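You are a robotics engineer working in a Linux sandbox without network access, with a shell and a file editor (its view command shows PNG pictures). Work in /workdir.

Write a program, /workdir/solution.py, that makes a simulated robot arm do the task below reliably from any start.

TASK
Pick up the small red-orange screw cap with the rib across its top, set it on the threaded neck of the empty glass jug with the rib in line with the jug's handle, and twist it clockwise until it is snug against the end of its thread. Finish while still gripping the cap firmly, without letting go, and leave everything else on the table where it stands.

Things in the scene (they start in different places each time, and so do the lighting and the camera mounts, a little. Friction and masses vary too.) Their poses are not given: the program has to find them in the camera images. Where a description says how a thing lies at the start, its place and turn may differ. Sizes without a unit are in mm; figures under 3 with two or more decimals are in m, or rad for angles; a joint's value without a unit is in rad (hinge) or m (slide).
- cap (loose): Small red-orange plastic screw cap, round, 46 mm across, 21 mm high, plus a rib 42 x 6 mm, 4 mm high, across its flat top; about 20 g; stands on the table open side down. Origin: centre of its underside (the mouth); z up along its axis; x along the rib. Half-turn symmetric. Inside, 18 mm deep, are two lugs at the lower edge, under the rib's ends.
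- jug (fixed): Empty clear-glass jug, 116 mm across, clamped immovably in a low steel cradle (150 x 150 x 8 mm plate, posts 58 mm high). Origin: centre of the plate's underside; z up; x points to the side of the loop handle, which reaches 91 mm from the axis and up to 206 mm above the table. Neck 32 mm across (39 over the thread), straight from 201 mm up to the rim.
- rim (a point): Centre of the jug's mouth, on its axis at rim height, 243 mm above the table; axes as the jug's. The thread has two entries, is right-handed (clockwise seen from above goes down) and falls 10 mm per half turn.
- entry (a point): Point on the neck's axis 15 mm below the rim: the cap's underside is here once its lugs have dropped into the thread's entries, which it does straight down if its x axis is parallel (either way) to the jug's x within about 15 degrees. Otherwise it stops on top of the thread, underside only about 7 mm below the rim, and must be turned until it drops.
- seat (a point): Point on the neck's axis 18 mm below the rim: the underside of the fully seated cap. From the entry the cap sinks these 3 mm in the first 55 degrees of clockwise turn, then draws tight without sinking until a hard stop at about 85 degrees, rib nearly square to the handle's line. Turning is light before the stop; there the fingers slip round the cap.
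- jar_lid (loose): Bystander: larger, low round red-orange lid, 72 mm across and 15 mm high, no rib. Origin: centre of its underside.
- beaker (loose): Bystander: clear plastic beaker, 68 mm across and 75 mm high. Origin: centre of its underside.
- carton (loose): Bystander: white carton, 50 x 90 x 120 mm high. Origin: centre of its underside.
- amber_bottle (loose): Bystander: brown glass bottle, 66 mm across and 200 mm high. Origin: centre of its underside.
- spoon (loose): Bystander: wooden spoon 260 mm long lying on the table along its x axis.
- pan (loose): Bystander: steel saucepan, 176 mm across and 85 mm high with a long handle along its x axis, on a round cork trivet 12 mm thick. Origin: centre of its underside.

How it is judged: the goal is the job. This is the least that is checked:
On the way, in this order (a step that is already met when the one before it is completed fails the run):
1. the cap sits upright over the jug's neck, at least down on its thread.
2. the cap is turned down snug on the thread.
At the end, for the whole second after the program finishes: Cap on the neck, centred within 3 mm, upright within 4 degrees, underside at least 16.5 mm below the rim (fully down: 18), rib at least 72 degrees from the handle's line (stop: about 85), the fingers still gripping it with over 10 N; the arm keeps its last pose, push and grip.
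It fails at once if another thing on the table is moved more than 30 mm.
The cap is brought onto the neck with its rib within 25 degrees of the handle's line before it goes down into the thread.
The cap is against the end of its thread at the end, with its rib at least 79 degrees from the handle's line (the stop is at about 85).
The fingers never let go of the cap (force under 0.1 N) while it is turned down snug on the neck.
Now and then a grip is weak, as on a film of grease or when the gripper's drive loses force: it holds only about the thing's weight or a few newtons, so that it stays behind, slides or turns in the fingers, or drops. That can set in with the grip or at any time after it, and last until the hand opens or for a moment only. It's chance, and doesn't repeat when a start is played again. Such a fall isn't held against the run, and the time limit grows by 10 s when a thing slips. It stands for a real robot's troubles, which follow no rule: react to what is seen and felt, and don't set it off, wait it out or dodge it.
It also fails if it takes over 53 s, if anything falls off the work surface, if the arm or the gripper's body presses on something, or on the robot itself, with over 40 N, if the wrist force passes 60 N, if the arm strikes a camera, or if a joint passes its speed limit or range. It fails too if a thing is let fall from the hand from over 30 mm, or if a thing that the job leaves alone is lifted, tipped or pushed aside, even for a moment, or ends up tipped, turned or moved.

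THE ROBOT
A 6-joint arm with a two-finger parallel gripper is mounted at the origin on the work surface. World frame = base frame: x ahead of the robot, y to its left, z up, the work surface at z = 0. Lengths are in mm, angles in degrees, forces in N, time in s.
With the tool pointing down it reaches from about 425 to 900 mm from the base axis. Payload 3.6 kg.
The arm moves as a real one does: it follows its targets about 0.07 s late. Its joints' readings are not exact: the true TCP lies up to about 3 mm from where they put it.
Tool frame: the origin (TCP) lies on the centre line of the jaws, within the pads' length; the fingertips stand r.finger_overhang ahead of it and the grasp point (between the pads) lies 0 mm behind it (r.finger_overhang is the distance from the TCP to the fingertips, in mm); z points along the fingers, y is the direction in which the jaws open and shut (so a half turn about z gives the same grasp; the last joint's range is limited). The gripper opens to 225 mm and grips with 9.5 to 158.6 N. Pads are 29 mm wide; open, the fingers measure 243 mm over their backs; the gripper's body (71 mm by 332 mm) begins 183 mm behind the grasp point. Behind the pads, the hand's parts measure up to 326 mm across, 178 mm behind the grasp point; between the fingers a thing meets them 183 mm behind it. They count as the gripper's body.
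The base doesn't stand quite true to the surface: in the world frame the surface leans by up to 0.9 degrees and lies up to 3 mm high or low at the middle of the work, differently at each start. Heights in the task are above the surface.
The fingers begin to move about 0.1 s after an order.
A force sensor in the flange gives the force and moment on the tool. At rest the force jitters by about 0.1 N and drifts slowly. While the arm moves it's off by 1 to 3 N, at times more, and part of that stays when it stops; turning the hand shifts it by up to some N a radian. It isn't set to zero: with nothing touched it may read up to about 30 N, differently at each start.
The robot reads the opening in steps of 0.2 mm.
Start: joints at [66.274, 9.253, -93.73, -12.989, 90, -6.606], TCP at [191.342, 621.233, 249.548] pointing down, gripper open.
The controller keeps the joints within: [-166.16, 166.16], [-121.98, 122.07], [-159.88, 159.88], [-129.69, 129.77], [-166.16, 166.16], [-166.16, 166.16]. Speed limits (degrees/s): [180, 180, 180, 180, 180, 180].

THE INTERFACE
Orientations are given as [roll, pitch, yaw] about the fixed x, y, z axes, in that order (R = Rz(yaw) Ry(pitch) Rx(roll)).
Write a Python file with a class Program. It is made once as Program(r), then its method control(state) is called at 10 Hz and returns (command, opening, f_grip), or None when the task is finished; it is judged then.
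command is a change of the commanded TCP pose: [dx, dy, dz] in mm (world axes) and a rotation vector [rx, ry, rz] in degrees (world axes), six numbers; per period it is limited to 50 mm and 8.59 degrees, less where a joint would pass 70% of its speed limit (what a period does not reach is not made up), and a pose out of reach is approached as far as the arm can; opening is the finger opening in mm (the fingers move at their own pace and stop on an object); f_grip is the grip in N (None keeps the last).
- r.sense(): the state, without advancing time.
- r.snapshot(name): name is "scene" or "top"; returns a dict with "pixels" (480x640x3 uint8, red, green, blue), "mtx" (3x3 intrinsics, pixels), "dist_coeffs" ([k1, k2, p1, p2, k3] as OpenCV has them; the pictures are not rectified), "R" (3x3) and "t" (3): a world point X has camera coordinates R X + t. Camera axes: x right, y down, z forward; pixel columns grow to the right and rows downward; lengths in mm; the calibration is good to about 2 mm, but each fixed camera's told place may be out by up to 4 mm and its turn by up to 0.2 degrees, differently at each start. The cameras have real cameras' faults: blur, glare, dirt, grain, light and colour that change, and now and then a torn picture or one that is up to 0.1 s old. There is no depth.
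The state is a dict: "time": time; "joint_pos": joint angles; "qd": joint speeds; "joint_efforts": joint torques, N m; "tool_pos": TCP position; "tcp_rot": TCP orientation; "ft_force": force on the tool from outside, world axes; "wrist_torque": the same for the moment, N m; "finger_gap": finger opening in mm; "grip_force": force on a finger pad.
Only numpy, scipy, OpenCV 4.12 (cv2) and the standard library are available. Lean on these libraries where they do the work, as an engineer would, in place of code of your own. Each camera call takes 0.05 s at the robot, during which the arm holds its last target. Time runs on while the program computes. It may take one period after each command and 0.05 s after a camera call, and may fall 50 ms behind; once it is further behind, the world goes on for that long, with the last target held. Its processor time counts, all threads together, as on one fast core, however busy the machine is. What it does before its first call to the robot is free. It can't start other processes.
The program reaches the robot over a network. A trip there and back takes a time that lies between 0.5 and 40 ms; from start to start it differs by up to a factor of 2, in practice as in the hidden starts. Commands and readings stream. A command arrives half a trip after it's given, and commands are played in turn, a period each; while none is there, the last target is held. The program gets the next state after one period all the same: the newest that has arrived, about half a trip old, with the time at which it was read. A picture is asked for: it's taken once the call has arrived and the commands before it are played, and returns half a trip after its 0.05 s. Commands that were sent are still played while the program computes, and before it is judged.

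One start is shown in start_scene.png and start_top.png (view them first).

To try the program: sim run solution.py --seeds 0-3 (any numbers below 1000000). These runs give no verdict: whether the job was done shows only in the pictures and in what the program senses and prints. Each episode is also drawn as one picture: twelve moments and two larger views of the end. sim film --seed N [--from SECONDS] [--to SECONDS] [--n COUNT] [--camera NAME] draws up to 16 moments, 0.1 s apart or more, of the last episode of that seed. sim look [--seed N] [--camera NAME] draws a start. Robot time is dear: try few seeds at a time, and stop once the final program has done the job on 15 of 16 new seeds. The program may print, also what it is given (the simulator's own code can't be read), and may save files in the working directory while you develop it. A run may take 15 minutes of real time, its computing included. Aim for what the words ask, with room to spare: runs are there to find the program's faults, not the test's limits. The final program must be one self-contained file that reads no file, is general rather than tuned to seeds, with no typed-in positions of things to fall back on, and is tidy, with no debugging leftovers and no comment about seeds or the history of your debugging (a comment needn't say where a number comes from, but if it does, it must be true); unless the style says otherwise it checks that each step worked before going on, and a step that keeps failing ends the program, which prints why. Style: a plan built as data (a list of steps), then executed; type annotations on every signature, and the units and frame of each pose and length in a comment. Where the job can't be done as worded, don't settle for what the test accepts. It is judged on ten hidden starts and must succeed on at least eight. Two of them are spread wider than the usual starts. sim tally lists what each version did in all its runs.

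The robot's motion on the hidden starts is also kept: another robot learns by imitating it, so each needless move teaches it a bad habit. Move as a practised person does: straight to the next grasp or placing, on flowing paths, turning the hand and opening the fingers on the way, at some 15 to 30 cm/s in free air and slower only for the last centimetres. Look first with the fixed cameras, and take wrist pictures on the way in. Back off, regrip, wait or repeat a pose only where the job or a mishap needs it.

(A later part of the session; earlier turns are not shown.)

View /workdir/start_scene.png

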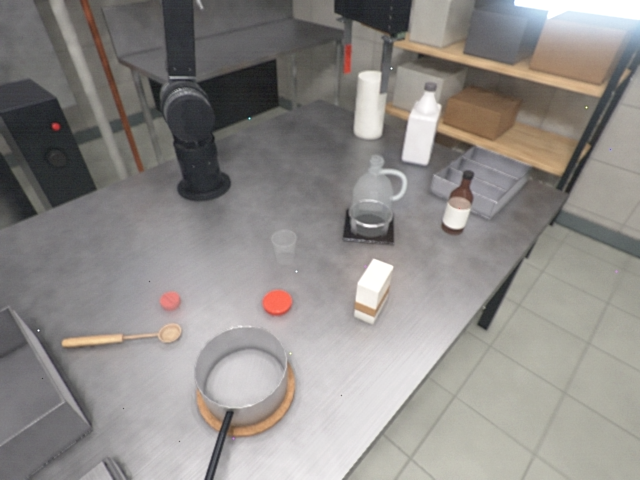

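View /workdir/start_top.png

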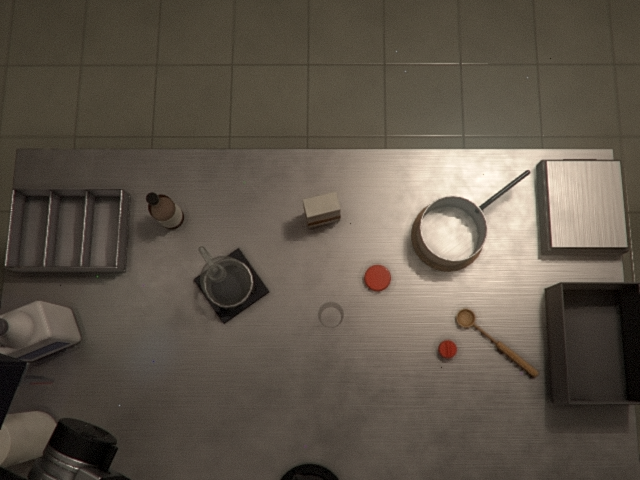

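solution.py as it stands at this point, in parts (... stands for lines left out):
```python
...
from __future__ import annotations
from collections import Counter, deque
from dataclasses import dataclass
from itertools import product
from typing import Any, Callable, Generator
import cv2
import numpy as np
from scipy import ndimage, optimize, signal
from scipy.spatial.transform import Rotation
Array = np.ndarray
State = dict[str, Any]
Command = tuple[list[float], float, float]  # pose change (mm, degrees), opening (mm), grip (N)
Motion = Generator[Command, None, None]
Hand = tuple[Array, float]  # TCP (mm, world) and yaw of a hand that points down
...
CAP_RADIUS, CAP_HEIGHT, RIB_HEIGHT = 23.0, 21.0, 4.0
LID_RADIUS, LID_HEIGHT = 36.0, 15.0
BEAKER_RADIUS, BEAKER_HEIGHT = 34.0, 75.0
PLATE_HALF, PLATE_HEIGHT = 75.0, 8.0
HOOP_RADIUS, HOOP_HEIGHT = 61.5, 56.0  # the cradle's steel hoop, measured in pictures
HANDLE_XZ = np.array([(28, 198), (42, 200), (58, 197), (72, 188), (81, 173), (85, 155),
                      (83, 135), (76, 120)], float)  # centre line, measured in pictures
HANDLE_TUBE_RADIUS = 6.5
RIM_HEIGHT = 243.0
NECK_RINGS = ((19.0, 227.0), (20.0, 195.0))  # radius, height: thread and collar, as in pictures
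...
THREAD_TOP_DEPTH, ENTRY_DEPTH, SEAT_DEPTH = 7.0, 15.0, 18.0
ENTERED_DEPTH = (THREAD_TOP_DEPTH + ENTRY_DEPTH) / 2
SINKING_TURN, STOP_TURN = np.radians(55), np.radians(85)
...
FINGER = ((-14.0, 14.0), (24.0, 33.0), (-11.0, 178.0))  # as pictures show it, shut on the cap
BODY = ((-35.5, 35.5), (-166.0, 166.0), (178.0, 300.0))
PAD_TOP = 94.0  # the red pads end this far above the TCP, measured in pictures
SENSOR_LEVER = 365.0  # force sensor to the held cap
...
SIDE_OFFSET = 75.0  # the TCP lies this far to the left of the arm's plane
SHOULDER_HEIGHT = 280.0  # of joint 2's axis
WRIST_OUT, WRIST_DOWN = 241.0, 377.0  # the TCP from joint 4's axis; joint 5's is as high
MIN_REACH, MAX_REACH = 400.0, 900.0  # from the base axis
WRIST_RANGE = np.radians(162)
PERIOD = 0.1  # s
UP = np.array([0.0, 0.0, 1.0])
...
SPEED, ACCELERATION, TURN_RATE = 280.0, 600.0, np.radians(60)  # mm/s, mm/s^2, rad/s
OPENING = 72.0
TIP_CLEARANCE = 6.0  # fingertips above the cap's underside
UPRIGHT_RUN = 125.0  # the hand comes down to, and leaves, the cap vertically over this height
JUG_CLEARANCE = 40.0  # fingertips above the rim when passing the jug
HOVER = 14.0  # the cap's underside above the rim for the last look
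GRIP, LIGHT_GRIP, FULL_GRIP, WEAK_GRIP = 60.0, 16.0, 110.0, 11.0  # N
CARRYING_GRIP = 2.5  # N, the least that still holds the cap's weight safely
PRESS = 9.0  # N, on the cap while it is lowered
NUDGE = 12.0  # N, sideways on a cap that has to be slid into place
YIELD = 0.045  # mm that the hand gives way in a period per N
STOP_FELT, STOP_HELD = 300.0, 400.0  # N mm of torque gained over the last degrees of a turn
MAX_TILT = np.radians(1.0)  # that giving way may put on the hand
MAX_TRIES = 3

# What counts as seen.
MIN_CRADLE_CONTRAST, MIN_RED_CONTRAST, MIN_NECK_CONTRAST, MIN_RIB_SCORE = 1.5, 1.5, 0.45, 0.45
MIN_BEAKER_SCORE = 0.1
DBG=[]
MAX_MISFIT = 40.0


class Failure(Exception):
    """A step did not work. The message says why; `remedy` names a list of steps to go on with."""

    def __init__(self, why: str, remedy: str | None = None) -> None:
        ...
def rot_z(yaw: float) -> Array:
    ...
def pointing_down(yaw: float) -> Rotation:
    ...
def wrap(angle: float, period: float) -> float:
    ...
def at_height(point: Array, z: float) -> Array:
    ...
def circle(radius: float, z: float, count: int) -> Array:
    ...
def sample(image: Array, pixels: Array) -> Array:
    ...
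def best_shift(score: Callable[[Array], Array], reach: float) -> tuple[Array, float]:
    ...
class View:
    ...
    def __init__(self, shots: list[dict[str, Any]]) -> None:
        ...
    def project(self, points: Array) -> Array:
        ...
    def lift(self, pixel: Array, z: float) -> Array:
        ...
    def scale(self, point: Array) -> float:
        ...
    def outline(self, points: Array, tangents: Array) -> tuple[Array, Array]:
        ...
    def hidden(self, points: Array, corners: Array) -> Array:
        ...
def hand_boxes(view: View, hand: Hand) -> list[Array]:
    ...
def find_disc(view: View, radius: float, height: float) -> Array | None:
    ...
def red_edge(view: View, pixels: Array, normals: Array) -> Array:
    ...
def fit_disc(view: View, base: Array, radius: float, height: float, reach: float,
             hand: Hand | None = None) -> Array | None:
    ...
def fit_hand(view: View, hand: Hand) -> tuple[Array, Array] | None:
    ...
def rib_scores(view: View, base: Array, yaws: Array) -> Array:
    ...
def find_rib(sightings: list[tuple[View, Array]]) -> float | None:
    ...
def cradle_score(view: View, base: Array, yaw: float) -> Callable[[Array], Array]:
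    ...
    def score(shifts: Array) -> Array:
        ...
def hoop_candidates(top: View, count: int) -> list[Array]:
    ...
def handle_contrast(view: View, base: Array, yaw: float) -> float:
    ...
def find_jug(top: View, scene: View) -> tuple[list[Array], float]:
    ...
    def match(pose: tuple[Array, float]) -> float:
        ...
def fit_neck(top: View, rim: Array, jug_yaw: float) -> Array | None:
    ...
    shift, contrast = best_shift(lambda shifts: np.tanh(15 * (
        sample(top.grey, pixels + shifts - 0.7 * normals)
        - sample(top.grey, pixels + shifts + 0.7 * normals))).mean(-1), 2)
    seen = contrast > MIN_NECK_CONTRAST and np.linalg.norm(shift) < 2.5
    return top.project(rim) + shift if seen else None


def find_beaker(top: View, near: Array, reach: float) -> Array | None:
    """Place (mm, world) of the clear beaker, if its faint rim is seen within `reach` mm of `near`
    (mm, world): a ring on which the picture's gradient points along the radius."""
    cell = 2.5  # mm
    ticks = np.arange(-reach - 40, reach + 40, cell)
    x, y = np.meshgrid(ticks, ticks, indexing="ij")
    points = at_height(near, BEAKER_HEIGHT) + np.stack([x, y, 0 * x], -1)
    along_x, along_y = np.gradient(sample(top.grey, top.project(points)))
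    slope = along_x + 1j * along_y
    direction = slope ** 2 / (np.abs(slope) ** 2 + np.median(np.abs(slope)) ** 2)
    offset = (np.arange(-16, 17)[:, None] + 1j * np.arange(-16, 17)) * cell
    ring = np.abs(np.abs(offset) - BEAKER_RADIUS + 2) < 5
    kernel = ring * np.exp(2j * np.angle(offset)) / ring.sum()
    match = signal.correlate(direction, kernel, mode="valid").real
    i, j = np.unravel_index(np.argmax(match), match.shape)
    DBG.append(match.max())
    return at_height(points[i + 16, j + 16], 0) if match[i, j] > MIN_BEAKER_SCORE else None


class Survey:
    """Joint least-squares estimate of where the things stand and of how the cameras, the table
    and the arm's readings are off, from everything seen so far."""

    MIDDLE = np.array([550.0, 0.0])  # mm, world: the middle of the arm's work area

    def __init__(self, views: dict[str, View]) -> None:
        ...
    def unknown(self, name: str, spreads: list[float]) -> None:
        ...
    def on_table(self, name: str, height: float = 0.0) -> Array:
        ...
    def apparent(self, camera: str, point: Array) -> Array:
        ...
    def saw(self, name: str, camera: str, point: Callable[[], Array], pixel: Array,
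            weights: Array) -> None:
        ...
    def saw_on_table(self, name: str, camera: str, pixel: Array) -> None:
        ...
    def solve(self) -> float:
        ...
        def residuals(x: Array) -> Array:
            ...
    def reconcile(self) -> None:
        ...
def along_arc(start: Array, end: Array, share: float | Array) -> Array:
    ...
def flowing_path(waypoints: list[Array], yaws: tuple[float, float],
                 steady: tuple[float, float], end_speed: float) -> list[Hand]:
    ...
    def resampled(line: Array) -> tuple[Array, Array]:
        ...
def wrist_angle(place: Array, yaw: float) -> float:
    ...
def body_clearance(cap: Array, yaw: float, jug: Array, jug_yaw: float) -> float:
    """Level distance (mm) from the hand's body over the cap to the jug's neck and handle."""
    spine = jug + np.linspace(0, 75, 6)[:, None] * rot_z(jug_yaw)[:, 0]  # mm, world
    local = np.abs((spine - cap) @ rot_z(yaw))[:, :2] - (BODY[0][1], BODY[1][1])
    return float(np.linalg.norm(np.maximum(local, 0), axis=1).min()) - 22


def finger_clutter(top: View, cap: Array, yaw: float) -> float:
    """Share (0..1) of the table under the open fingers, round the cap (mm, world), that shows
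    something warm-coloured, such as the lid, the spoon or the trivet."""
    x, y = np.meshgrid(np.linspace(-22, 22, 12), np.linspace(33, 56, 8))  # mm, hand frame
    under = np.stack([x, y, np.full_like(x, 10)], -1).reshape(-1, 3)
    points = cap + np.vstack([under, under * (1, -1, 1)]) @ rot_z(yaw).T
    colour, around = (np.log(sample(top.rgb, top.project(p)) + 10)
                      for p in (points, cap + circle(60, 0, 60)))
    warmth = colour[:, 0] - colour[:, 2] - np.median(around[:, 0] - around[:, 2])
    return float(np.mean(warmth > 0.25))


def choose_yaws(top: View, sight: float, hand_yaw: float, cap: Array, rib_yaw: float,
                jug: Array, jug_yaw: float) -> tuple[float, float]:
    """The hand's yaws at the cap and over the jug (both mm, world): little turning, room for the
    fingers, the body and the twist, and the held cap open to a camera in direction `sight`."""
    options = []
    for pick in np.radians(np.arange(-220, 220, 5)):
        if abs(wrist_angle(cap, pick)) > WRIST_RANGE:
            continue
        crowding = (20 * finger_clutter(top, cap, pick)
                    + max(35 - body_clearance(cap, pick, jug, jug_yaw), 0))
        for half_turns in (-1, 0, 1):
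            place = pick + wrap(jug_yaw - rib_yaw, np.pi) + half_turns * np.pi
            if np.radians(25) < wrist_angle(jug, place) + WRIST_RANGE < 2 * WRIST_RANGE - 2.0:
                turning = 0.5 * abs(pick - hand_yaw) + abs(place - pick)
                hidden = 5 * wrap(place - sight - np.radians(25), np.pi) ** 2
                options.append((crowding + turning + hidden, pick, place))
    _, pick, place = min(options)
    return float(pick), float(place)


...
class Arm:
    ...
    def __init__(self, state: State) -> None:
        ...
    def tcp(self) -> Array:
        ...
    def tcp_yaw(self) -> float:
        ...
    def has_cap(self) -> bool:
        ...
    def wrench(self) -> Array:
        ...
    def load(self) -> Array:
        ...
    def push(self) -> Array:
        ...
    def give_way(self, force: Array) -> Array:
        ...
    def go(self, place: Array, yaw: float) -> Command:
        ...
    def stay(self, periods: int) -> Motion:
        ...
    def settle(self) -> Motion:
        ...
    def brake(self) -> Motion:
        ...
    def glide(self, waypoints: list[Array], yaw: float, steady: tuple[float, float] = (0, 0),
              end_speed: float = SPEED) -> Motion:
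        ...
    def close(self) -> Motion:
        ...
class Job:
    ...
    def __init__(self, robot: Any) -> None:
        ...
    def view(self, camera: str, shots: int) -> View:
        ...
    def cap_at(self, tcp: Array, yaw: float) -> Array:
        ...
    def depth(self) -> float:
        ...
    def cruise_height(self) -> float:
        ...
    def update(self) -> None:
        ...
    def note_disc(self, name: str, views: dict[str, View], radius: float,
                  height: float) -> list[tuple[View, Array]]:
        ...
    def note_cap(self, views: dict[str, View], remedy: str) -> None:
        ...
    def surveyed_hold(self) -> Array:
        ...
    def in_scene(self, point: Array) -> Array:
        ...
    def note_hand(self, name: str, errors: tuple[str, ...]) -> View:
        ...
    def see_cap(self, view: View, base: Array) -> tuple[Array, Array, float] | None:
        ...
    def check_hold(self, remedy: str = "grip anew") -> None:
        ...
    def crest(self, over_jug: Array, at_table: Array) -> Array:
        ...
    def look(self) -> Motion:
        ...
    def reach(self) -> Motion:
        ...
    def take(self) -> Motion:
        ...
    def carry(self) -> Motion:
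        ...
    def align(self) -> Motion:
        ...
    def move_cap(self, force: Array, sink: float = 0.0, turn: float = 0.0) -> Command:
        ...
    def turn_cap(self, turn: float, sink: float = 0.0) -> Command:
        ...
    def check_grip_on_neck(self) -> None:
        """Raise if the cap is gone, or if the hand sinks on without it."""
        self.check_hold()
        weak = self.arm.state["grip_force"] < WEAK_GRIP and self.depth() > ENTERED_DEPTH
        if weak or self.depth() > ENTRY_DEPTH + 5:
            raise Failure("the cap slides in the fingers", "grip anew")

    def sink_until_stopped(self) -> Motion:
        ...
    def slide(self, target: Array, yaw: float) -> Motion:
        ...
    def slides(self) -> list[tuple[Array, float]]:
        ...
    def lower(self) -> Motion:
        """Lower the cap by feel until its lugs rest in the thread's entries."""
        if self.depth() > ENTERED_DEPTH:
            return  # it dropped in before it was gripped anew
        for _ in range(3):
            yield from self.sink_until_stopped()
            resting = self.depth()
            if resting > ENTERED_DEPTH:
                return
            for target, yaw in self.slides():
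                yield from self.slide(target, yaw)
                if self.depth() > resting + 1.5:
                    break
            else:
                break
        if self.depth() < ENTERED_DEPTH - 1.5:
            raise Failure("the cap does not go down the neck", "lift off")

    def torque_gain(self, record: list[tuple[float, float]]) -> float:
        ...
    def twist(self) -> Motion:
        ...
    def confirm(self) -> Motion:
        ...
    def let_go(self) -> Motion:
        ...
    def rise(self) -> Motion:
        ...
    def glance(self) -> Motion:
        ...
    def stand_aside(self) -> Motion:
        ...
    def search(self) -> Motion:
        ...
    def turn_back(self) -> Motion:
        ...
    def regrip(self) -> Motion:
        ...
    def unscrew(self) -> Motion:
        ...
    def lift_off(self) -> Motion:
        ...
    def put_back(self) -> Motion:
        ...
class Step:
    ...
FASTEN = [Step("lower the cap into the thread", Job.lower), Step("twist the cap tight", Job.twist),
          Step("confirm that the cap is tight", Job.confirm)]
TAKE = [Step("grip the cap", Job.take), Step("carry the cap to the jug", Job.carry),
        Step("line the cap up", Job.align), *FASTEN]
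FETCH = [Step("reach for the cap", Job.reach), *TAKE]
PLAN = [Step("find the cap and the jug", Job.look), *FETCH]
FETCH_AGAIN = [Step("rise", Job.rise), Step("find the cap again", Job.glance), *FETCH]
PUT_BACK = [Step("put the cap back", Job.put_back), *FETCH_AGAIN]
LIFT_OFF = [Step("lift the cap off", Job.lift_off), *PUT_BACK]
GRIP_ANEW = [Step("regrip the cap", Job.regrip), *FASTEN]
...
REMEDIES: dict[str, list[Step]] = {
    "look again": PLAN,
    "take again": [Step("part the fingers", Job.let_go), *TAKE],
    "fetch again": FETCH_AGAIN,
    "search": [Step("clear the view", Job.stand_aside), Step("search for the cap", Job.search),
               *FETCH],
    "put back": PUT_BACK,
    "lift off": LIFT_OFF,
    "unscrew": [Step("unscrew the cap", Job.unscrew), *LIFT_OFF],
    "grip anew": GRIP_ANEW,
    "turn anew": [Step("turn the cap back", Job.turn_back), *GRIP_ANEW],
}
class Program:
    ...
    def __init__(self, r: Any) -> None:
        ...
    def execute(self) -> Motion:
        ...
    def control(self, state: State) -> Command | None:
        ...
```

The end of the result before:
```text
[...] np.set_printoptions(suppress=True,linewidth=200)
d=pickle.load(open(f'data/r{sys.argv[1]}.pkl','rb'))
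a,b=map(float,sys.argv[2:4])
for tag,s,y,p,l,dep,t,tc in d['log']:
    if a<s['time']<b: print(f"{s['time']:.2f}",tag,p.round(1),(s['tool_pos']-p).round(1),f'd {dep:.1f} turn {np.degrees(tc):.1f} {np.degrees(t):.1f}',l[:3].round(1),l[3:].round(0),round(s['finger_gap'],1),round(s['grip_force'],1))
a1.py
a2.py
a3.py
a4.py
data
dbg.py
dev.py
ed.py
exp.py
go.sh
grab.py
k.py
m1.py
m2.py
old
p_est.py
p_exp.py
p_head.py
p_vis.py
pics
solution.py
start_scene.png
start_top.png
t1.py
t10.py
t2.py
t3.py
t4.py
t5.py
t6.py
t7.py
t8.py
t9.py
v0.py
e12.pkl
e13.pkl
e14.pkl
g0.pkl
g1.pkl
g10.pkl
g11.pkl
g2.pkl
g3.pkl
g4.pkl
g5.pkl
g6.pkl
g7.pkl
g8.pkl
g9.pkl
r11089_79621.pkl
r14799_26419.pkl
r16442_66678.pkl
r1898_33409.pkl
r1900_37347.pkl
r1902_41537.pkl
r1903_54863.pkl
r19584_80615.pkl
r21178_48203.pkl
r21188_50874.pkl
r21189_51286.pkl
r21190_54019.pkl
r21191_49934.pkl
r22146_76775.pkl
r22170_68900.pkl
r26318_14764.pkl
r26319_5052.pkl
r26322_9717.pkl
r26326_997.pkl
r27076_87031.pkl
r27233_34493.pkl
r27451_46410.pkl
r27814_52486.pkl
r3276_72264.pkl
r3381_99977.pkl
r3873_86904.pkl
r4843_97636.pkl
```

```bash
cd /workdir && sed -n '266,288p;779,842p;1096,1250p' solution.py; cat t9.py t10.py; sim tally
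```

```text
    ends = sorted((at_height(far[i], tcp[2] + PAD_TOP) for i in (0, 4)), key=sideways.dot)
    top = np.linspace(ends[1], ends[0], 12)[2:-2]
    top = top[~view.hidden(top, near) & ~view.hidden(top, body)]
    if len(top) > 3 and abs(np.diff(view.project(np.array(ends)) @ across)[0]) > 3:
        pixels, normals = view.outline(top, ends[0] - ends[1])
        scores = red_edge(view, pixels + shift + ticks * along, normals)
        if scores.max() > MIN_RED_CONTRAST:
            shift, weights[1] = shift + ticks[np.argmax(scores), 0] * along, along / 0.5
    return view.project(tcp) + shift, weights


def rib_scores(view: View, base: Array, yaws: Array) -> Array:
    """For each yaw, the share of the shading on the cap's top that a rib at that yaw explains.
    `base` is the cap's underside centre (mm, world) as this view has it."""
    along, across = np.meshgrid(np.linspace(-14, 14, 15), np.linspace(-9, 9, 19))
    cos, sin = np.cos(yaws)[:, None, None], np.sin(yaws)[:, None, None]
    x, y = along * cos - across * sin, along * sin + across * cos
    points = base + np.stack([x, y, np.full_like(x, CAP_HEIGHT + RIB_HEIGHT / 2)], -1)
    patch = sample(view.grey, view.project(points))
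    patch -= ndimage.uniform_filter1d(patch, 9, axis=1, mode="nearest")
    striped = np.mean(patch.mean(2) ** 2, axis=1)
    return striped / (np.mean(patch ** 2, axis=(1, 2)).max() + 1e-6)

    # The steps.

    def look(self) -> Motion:
        """Find the jug, the cap and, to tie the two cameras together, the lid."""
        views = {camera: self.view(camera, 3) for camera in ("top", "scene")}
        survey = self.survey = Survey(views)
        pixels, self.jug_yaw = find_jug(views["top"], views["scene"])
        for camera, pixel in zip(views, pixels):
            survey.saw_on_table("jug", camera, pixel)
        rim = fit_neck(views["top"], views["top"].lift(pixels[0], 0) + RIM_HEIGHT * UP, self.jug_yaw)
        if rim is not None:
            survey.saw("rim", "top", lambda: survey.on_table("jug", RIM_HEIGHT), rim, np.eye(2) / 0.4)
        self.note_disc("lid", views, LID_RADIUS, LID_HEIGHT)
        self.note_cap(views, "look again")
        yield from ()

    def reach(self) -> Motion:
        """Swing over the jug and come down round the cap."""
        arm, cruise = self.arm, self.cruise_height()
        goal = self.survey.on_table(self.cap_name) + self.grip_height * UP
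        way = np.linalg.norm((goal - arm.place)[:2])
        waypoints = [goal]
        if way > 10 or abs(self.pick_yaw - arm.yaw) > 0.1:
            waypoints.insert(0, goal + UPRIGHT_RUN * UP)
        passing = np.linalg.norm((along_arc(arm.place, goal, np.linspace(0, 1, 30)) - self.rim)[:, :2],
                                 axis=1).min()
        if way > 60 and (passing < 150 or way > 500):
            slope = np.clip(np.linalg.norm((goal - self.rim)[:2]) - 130, 0, min(300, 0.7 * way))
            waypoints[:0] = [at_height(along_arc(arm.place, goal, 0.15), cruise),
                             at_height(along_arc(goal, arm.place, slope / way), cruise)]
        arm.opening = OPENING
        for command in arm.glide(waypoints, self.pick_yaw, (0, UPRIGHT_RUN), end_speed=70):
            if arm.tcp[2] > goal[2] + 2 * CAP_HEIGHT:
                arm.zero = arm.wrench()
            elif arm.load()[2] > 15:
                raise Failure("the fingers met something on the way down", "fetch again")
            yield command
        yield from arm.stay(1)

    def take(self) -> Motion:
        """Shut the fingers on the cap."""
        arm = self.arm
        yield from arm.close()
        if not arm.has_cap:
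            raise Failure("the fingers did not shut on the cap", "fetch again")
        if arm.state["grip_force"] < WEAK_GRIP:
            raise Failure("the grip is weak", "take again")
        self.survey.facts.pop("held cap in scene", None)
        self.note_hand("hand at cap", ("arm", "arm at cap"))
        self.grasp = (arm.tcp, arm.tcp_yaw)
        self.hold = self.surveyed_hold()

    def carry(self) -> Motion:
        """Lift the cap and bring it over the neck, rib in line with the handle."""
        arm = self.arm
        goal = self.rim + HOVER * UP - rot_z(self.place_yaw) @ self.hold
        waypoints = [arm.place + UPRIGHT_RUN * UP, self.crest(goal, arm.place), goal]
        for command in arm.glide(waypoints, self.place_yaw, (100, 30), end_speed=120):
            yield command
            self.check_hold("fetch again")
        yield from arm.stay(2)

    def align(self) -> Motion:
        """See where the hand is and how the cap sits in it; bring the cap just above the rim."""

@dataclass(frozen=True)
class Step:
    """One step of the plan; its action raises Failure if it didn't work."""
    name: str
    action: Callable[[Job], Motion]


FASTEN = [Step("lower the cap into the thread", Job.lower), Step("twist the cap tight", Job.twist),
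          Step("confirm that the cap is tight", Job.confirm)]
TAKE = [Step("grip the cap", Job.take), Step("carry the cap to the jug", Job.carry),
        Step("line the cap up", Job.align), *FASTEN]
FETCH = [Step("reach for the cap", Job.reach), *TAKE]
PLAN = [Step("find the cap and the jug", Job.look), *FETCH]

FETCH_AGAIN = [Step("rise", Job.rise), Step("find the cap again", Job.glance), *FETCH]
PUT_BACK = [Step("put the cap back", Job.put_back), *FETCH_AGAIN]
LIFT_OFF = [Step("lift the cap off", Job.lift_off), *PUT_BACK]
GRIP_ANEW = [Step("regrip the cap", Job.regrip), *FASTEN]

# What takes the place of the rest of the plan after a failure.
REMEDIES: dict[str, list[Step]] = {
    "look again": PLAN,
    "take again": [Step("part the fingers", Job.let_go), *TAKE],
    "fetch again": FETCH_AGAIN,
    "search": [Step("clear the view", Job.stand_aside), Step("search for the cap", Job.search),
               *FETCH],
    "put back": PUT_BACK,
    "lift off": LIFT_OFF,
    "unscrew": [Step("unscrew the cap", Job.unscrew), *LIFT_OFF],
    "grip anew": GRIP_ANEW,
    "turn anew": [Step("turn the cap back", Job.turn_back), *GRIP_ANEW],
}


class Program:
    """Executes the plan, one command per period."""

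    def __init__(self, r: Any) -> None:
        self.job = Job(r)
        self.commands = self.execute()

    def execute(self) -> Motion:
        """Run the steps in turn; a failed one is followed by its remedy, or ends the program."""
        steps: deque[Step] = deque(PLAN)
        failures: Counter[str] = Counter()
        while steps:
            step = steps.popleft()
            try:
                yield from step.action(self.job)
            except Failure as failure:
                failures[step.name] += 1
                if failure.remedy is None or failures[step.name] >= MAX_TRIES:
                    print(f"Giving up: could not {step.name}: {failure}.")
                    return
                print(f"{step.name}: {failure}; next: {failure.remedy}.")
                steps = deque(REMEDIES[failure.remedy])
        print("The cap is tight on the jug.")

    def control(self, state: State) -> Command | None:
        """The next command, or None when the job is over."""
        self.job.arm.state = state
        return next(self.commands, None)
from t5 import *
import time
L=[];X=[]
for f in sorted(glob.glob('data/r*.pkl')+glob.glob('data/g*.pkl'),key=os.path.getmtime):
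    d=pickle.load(open(f,'rb'))
    if 'top' in d: top,sc=View(d['top'][:3]),View(d['scene'][:3])
    else: top,sc=View([p[2] for p in d['pics'][:3]]),View([p[2] for p in d['pics'][3:6]])
    key=tuple(top.eye.round())
    if key in X: continue
    X.append(key); t=time.process_time()
    c=[find_disc(v,*s) for s in((23,21),(36,15)) for v in(top,sc)]
    print(f,*[None if x is None else x[:2].round() for x in c],round(time.process_time()-t,3))
    im=top.rgb[:,:,::-1].copy()
    for sg,col in(((1,),(0,255,0)),((-1,),(255,0,0))):
      for k,p in enumerate(ring_candidates(top,33.5,75,sg,3)): cv2.putText(im,str(k),tuple((top.project(p+75*UP)+(-4,4)).astype(int)),0,.4,col,1)
    L.append(im[160:400,170:490])
L+=[L[0]*0]*(-len(L)%6); cv2.imwrite('pics/a.png',np.vstack([np.hstack(L[i:i+6]) for i in range(0,len(L),6)]))
d=pickle.load(open('data/r11089_79621.pkl','rb'))
for n in('top','scene'):
    v=View([p[2] for p in d['pics'] if p[0]==n][-3:]); c=find_disc(v,23,21); print(c, c is not None and find_rib([(v,v.lift(fit_disc(v,c,23,21,9),0))]))
from t5 import *
import solution
L=[];X=[]
for f in sorted(glob.glob('data/r*.pkl')+glob.glob('data/g*.pkl'),key=os.path.getmtime):
    d=pickle.load(open(f,'rb'))
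    if 'top' in d: top,sc=View(d['top'][:3]),View(d['scene'][:3])
    else: top,sc=View([p[2] for p in d['pics'][:3]]),View([p[2] for p in d['pics'][3:6]])
    key=tuple(top.eye.round())
    if key in X: continue
    X.append(key)
    c=[find_disc(v,*s) for s in((23,21),(36,15)) for v in(top,sc)]
    if any(x is None for x in c) or np.linalg.norm(c[2]-c[3])>20: print(f,c)
    im=top.rgb[:,:,::-1].clip(0,255).astype(np.uint8); seen=[]
    for x in range(380,700,80):
      for y in range(-380,60,80):
        p=find_beaker(top,np.array([x,y,0.]),45)
        if p is not None and all(np.linalg.norm(p-q)>8 for q in seen):
            seen.append(p); cv2.putText(im,'%d'%(100*solution.DBG[-1]),tuple((top.project(p+75*UP)+(-8,4)).astype(int)),0,.4,(0,255,0),1)
    L.append(im[160:400,190:510])
L+=[L[0]*0]*(-len(L)%6); cv2.imwrite('pics/a.png',np.vstack([np.hstack(L[i:i+6]) for i in range(0,len(L),6)]))
versions 1-3: 13 runs
version 4, exp.py: 2 runs, on seeds 2-3; peak wrist force 28 N, highest fall 0 mm, largest shift of a thing to be left alone 0 mm
version 5, dev.py: 4 runs, on seeds 0-3; peak wrist force 40 N, highest fall 0 mm, largest shift of a thing to be left alone 0 mm
version 6, dev.py: 8 runs, on seeds 4-11; peak wrist force 63 N, highest fall 0 mm, largest shift of a thing to be left alone 0 mm
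version 7, dev.py: 6 runs, on seeds 4-9; peak wrist force 35 N, highest fall 0 mm, largest shift of a thing to be left alone 0 mm
version 8, dev.py: 8 runs, on seeds 6-13; peak wrist force 55 N, highest fall 0 mm, largest shift of a thing to be left alone 0 mm
version 9, dev.py: 8 runs, on seeds 12-19; peak wrist force 37 N, highest fall 0 mm, largest shift of a thing to be left alone 0 mm
version 10, dev_20-21.py: 2 runs, on seeds 20-21; peak wrist force 64 N, highest fall 108 mm, largest shift of a thing to be left alone 9 mm
version 11, dev_22-22.py: 1 runs, on seeds 22; peak wrist force 7 N, highest fall 1 mm, largest shift of a thing to be left alone 0 mm
version 12, dev_23-23.py: 1 runs, on seeds 23; peak wrist force 26 N, highest fall 0 mm, largest shift of a thing to be left alone 0 mm
version 13, dev_24-24.py: 1 runs, on seeds 24; peak wrist force 63 N, highest fall 5 mm, largest shift of a thing to be left alone 0 mm
version 14, dev_25-25.py: 1 runs, on seeds 25; peak wrist force 23 N, highest fall 0 mm, largest shift of a thing to be left alone 0 mm
version 15, dev_26-26.py: 1 runs, on seeds 26; peak wrist force 18 N, highest fall 0 mm, largest shift of a thing to be left alone 0 mm
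The program as it stands hasn't run.
```

View /workdir/pics/a.png

View /workdir/start_top.png

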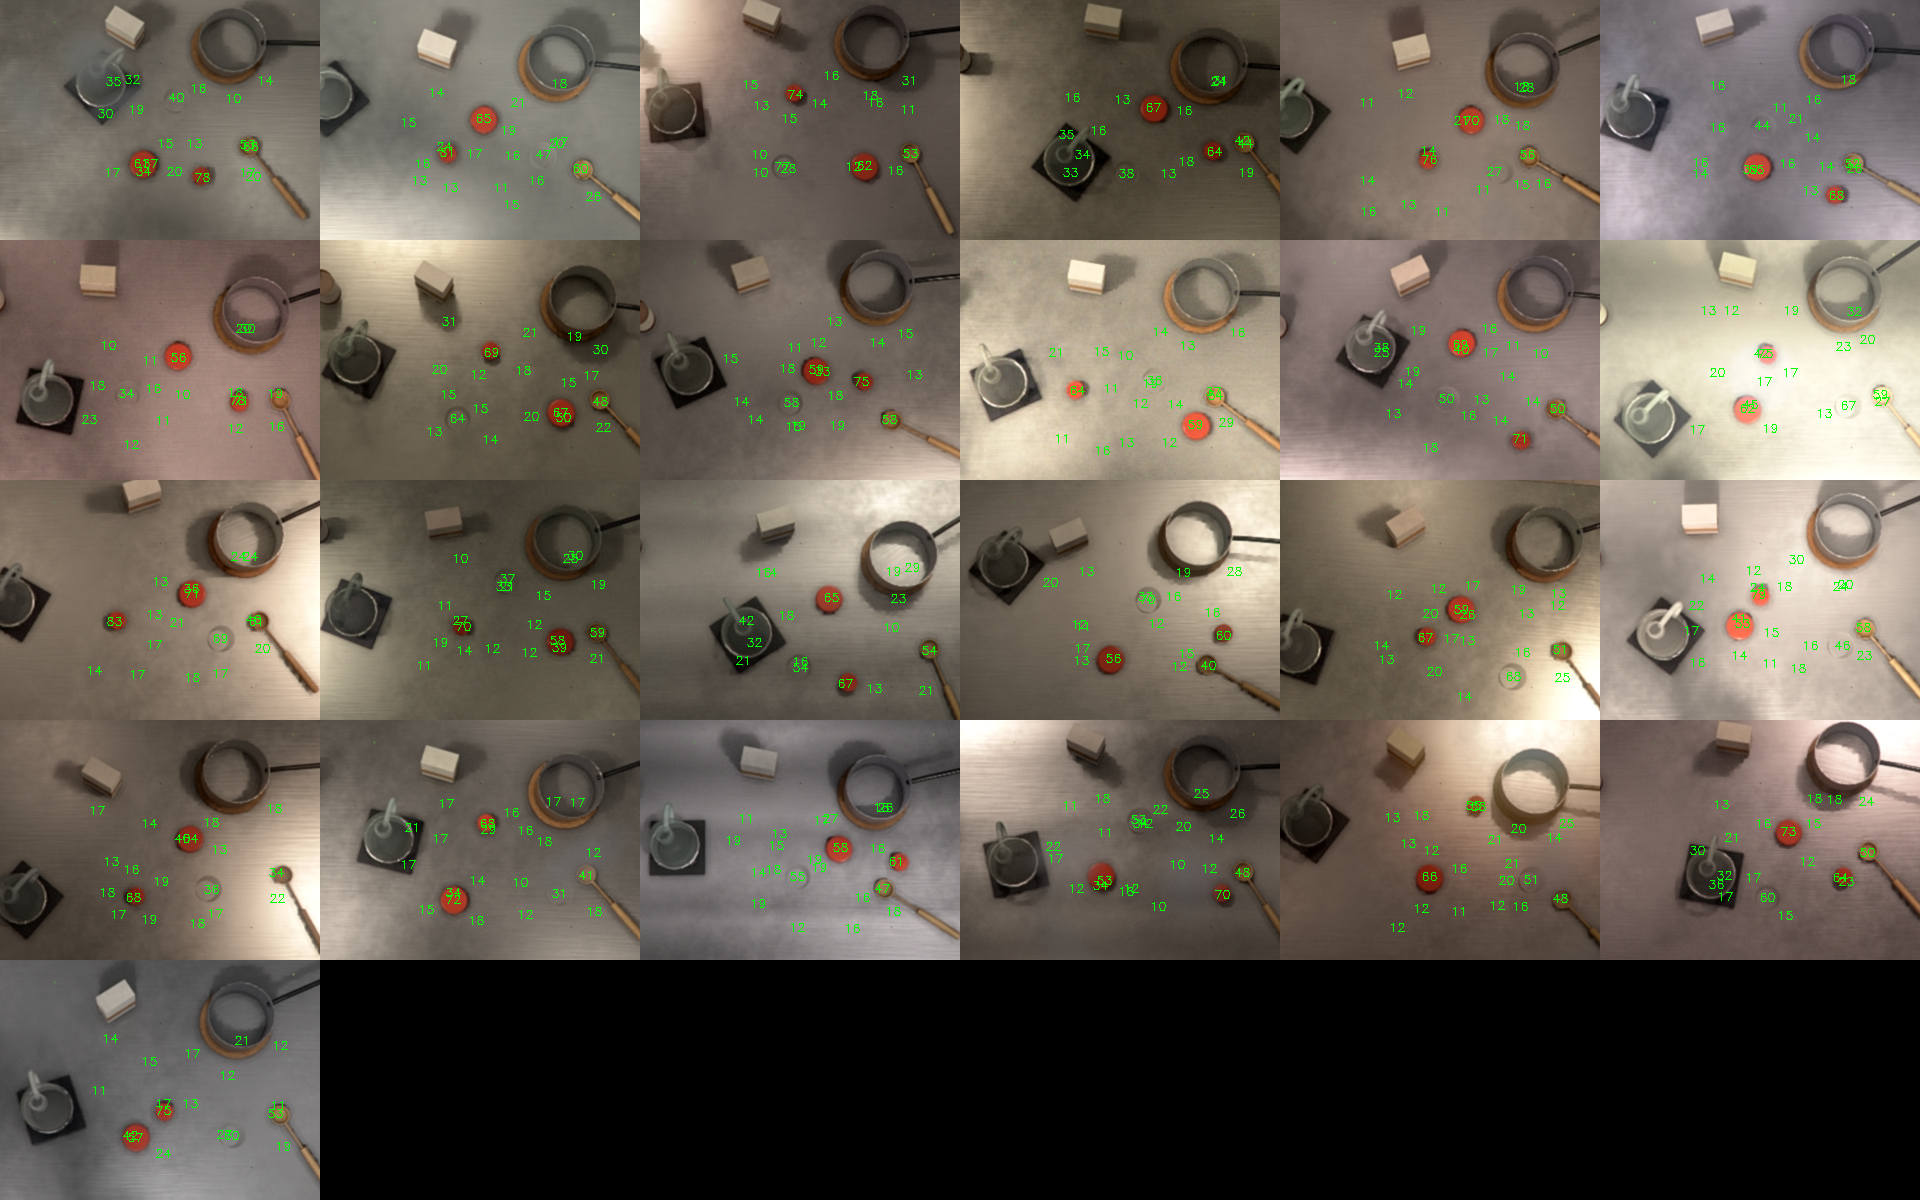

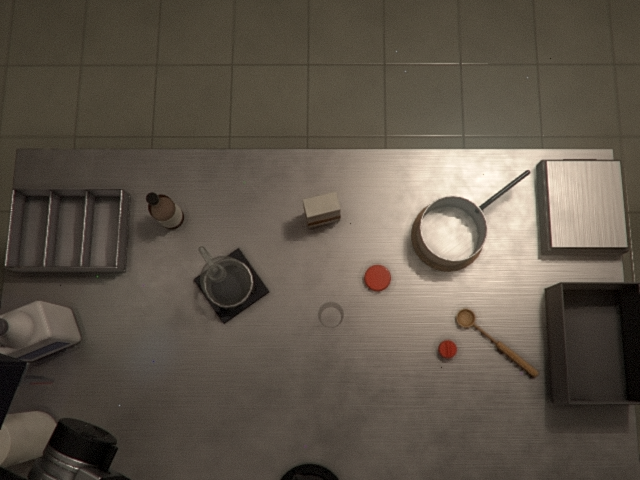

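```bash
cd /workdir && cat > e1.py <<'EOF'
exec(open('ed.py').read())
rep('MIN_BEAKER_SCORE = 0.1\nDBG=[]\n','MIN_BEAKER_SCORE = 0.27\n')
rep('def find_beaker(','class Survey:','''def find_beaker(top: View, cap: Array) -> Array | None:
    """Place (mm, world) of the clear beaker, if its faint rim is seen close to the cap (mm, world):
    a ring, not round anything red, on which the picture's gradient points along the radius."""
    cell, half = 2.5, 16  # mm, cells
    ticks = np.arange(-56, 57) * cell
    x, y = np.meshgrid(ticks, ticks, indexing="ij")
    points = at_height(cap, BEAKER_HEIGHT) + np.stack([x, y, 0 * x], -1)
    pixels = top.project(points)
    along_x, along_y = np.gradient(sample(top.grey, pixels))
    slope = along_x + 1j * along_y
    direction = slope ** 2 / (np.abs(slope) ** 2 + np.median(np.abs(slope)) ** 2 + 1e-12)
    offset = ticks[56 - half:57 + half, None] + 1j * ticks[56 - half:57 + half]
    ring = np.abs(np.abs(offset) - BEAKER_RADIUS + 2) < 5
    match = signal.correlate(direction, ring * np.exp(2j * np.angle(offset)) / ring.sum(), "same").real
    redness = sample(top.redness, pixels)
    match[ndimage.maximum_filter(redness, 9) > np.median(redness) + 0.15] = 0
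    match[(np.hypot(x, y) < BEAKER_RADIUS + CAP_RADIUS - 8) | (np.hypot(x, y) > 100)] = 0
    best = np.unravel_index(np.argmax(match), match.shape)
    return at_height(points[best], 0) if match[best] > MIN_BEAKER_SCORE else None


''')
rep('def finger_clutter(','''def finger_clearance(cap: Array, yaw: float, beaker: Array) -> float:
    """Level distance (mm) from the open fingers round the cap to the beaker (both mm, world)."""
    local = np.abs((beaker - cap) @ rot_z(yaw))[:2] - (FINGER[0][1], OPENING / 2 + 10)
    return float(np.linalg.norm(np.maximum(local, 0))) - BEAKER_RADIUS


def finger_clutter(''')
rep('''    options = []
    for pick in''','''    options, beaker = [], find_beaker(top, cap)
    for pick in''')
rep('''        for half_turns in''','''        if beaker is not None:
            crowding += 0.5 * max(15 - finger_clearance(cap, pick, beaker), 0)
        for half_turns in''')

# weak grip on the neck
rep('''self.depth() > ENTERED_DEPTH
        if weak''','''self.depth() > ENTRY_DEPTH - 1
        if weak''')
EOF
python3 e1.py; cat t5.py | head -20
cat > t10.py <<'EOF'
from t5 import *
import solution,time
X=[]
for f in sorted(glob.glob('data/r*.pkl')+glob.glob('data/g*.pkl'),key=os.path.getmtime):
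    d=pickle.load(open(f,'rb'))
    if 'top' in d: top,sc=View(d['top'][:3]),View(d['scene'][:3])
    else: top,sc=View([p[2] for p in d['pics'][:3]]),View([p[2] for p in d['pics'][3:6]])
    key=tuple(top.eye.round())
    if key in X: continue
    X.append(key)
    c=find_disc(top,23,21); t=time.process_time(); b=find_beaker(top,c)
    print(f,c.round(),None if b is None else (b-c).round(),round(time.process_time()-t,3))
d=pickle.load(open('data/r11089_79621.pkl','rb'))
EOF
python3 t10.py
```

```text
import pickle,sys,numpy as np,glob,os
from solution import *
import solution
np.set_printoptions(suppress=True,linewidth=200,precision=1)
class R:
    finger_overhang=11.
    def __init__(s,d): s.d=d; s.i=0; s.st=d['pics'][0][1]
    def sense(s): return s.st
    def snapshot(s,n):
        m,s.st,a=s.d['pics'][s.i]; s.i+=1; assert m==n; return a
def truth(log):
    tags=[l[0] for l in log]; tw=[l for l in log if l[0]=='twist']
    P=np.array([l[1]['tool_pos']+np.array([-l[4][4],l[4][3],0])/365/12 for l in tw]); Y=np.radians([l[1]['tcp_rot'][2] for l in tw])
    return P[:3].mean(0),Y[0],P[-1],Y[-1]
if __name__=='__main__':
  L=[];E_=[]
  for f in sorted(glob.glob('data/r*.pkl'),key=os.path.getmtime):
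    d=pickle.load(open(f,'rb')); r=R(d); j=Job(r); list(j.look()); log=d['log']; tags=[l[0] for l in log]
    if 'twist' not in tags or len(d['pics'])!=11: continue
    p0,y0,p1,y1=truth(log); es=[]; o=[]
data/g0.pkl [ 417. -232.    0.] None 0.005
data/g1.pkl [483. -47.   0.] None 0.005
data/g2.pkl [ 615. -111.    0.] None 0.004
data/g3.pkl [ 476. -335.    0.] [ 12. -72.   0.] 0.004
data/g4.pkl [478. -93.   0.] None 0.005
data/g5.pkl [ 357. -328.    0.] [ 78. -40.   0.] 0.004
data/g6.pkl [ 478. -343.    0.] [  2. -92.   0.] 0.005
data/g7.pkl [ 602. -130.    0.] [32. 50.  0.] 0.005
data/g8.pkl [ 512. -295.    0.] None 0.005
data/g9.pkl [500.  11.   0.] None 0.005
data/g10.pkl [ 347. -295.    0.] [ 68. -72.   0.] 0.005
data/g11.pkl [ 555. -121.    0.] None 0.005
data/r27451_46410.pkl [498.   9.   0.] None 0.005
data/r27814_52486.pkl [486. -55.   0.] None 0.005
data/r1902_41537.pkl [ 365. -225.    0.] None 0.006
data/r1903_54863.pkl [ 480. -391.    0.] [-82.  55.   0.] 0.005
data/r3276_72264.pkl [484. -76.   0.] None 0.005
data/r3873_86904.pkl [ 563. -123.    0.] None 0.005
data/r4843_97636.pkl [431. -60.   0.] None 0.005
data/r3381_99977.pkl [ 614. -139.    0.] None 0.005
data/r11089_79621.pkl [ 521. -403.    0.] [-78.  60.   0.] 0.006
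data/r14799_26419.pkl [ 407. -380.    0.] [ 50. -48.   0.] 0.004
data/r16442_66678.pkl [ 677. -195.    0.] [ 38. -92.   0.] 0.007
data/r19584_80615.pkl [ 441. -340.    0.] [ 55. -55.   0.] 0.005
data/r21178_48203.pkl [ 481. -112.    0.] None 0.004
```

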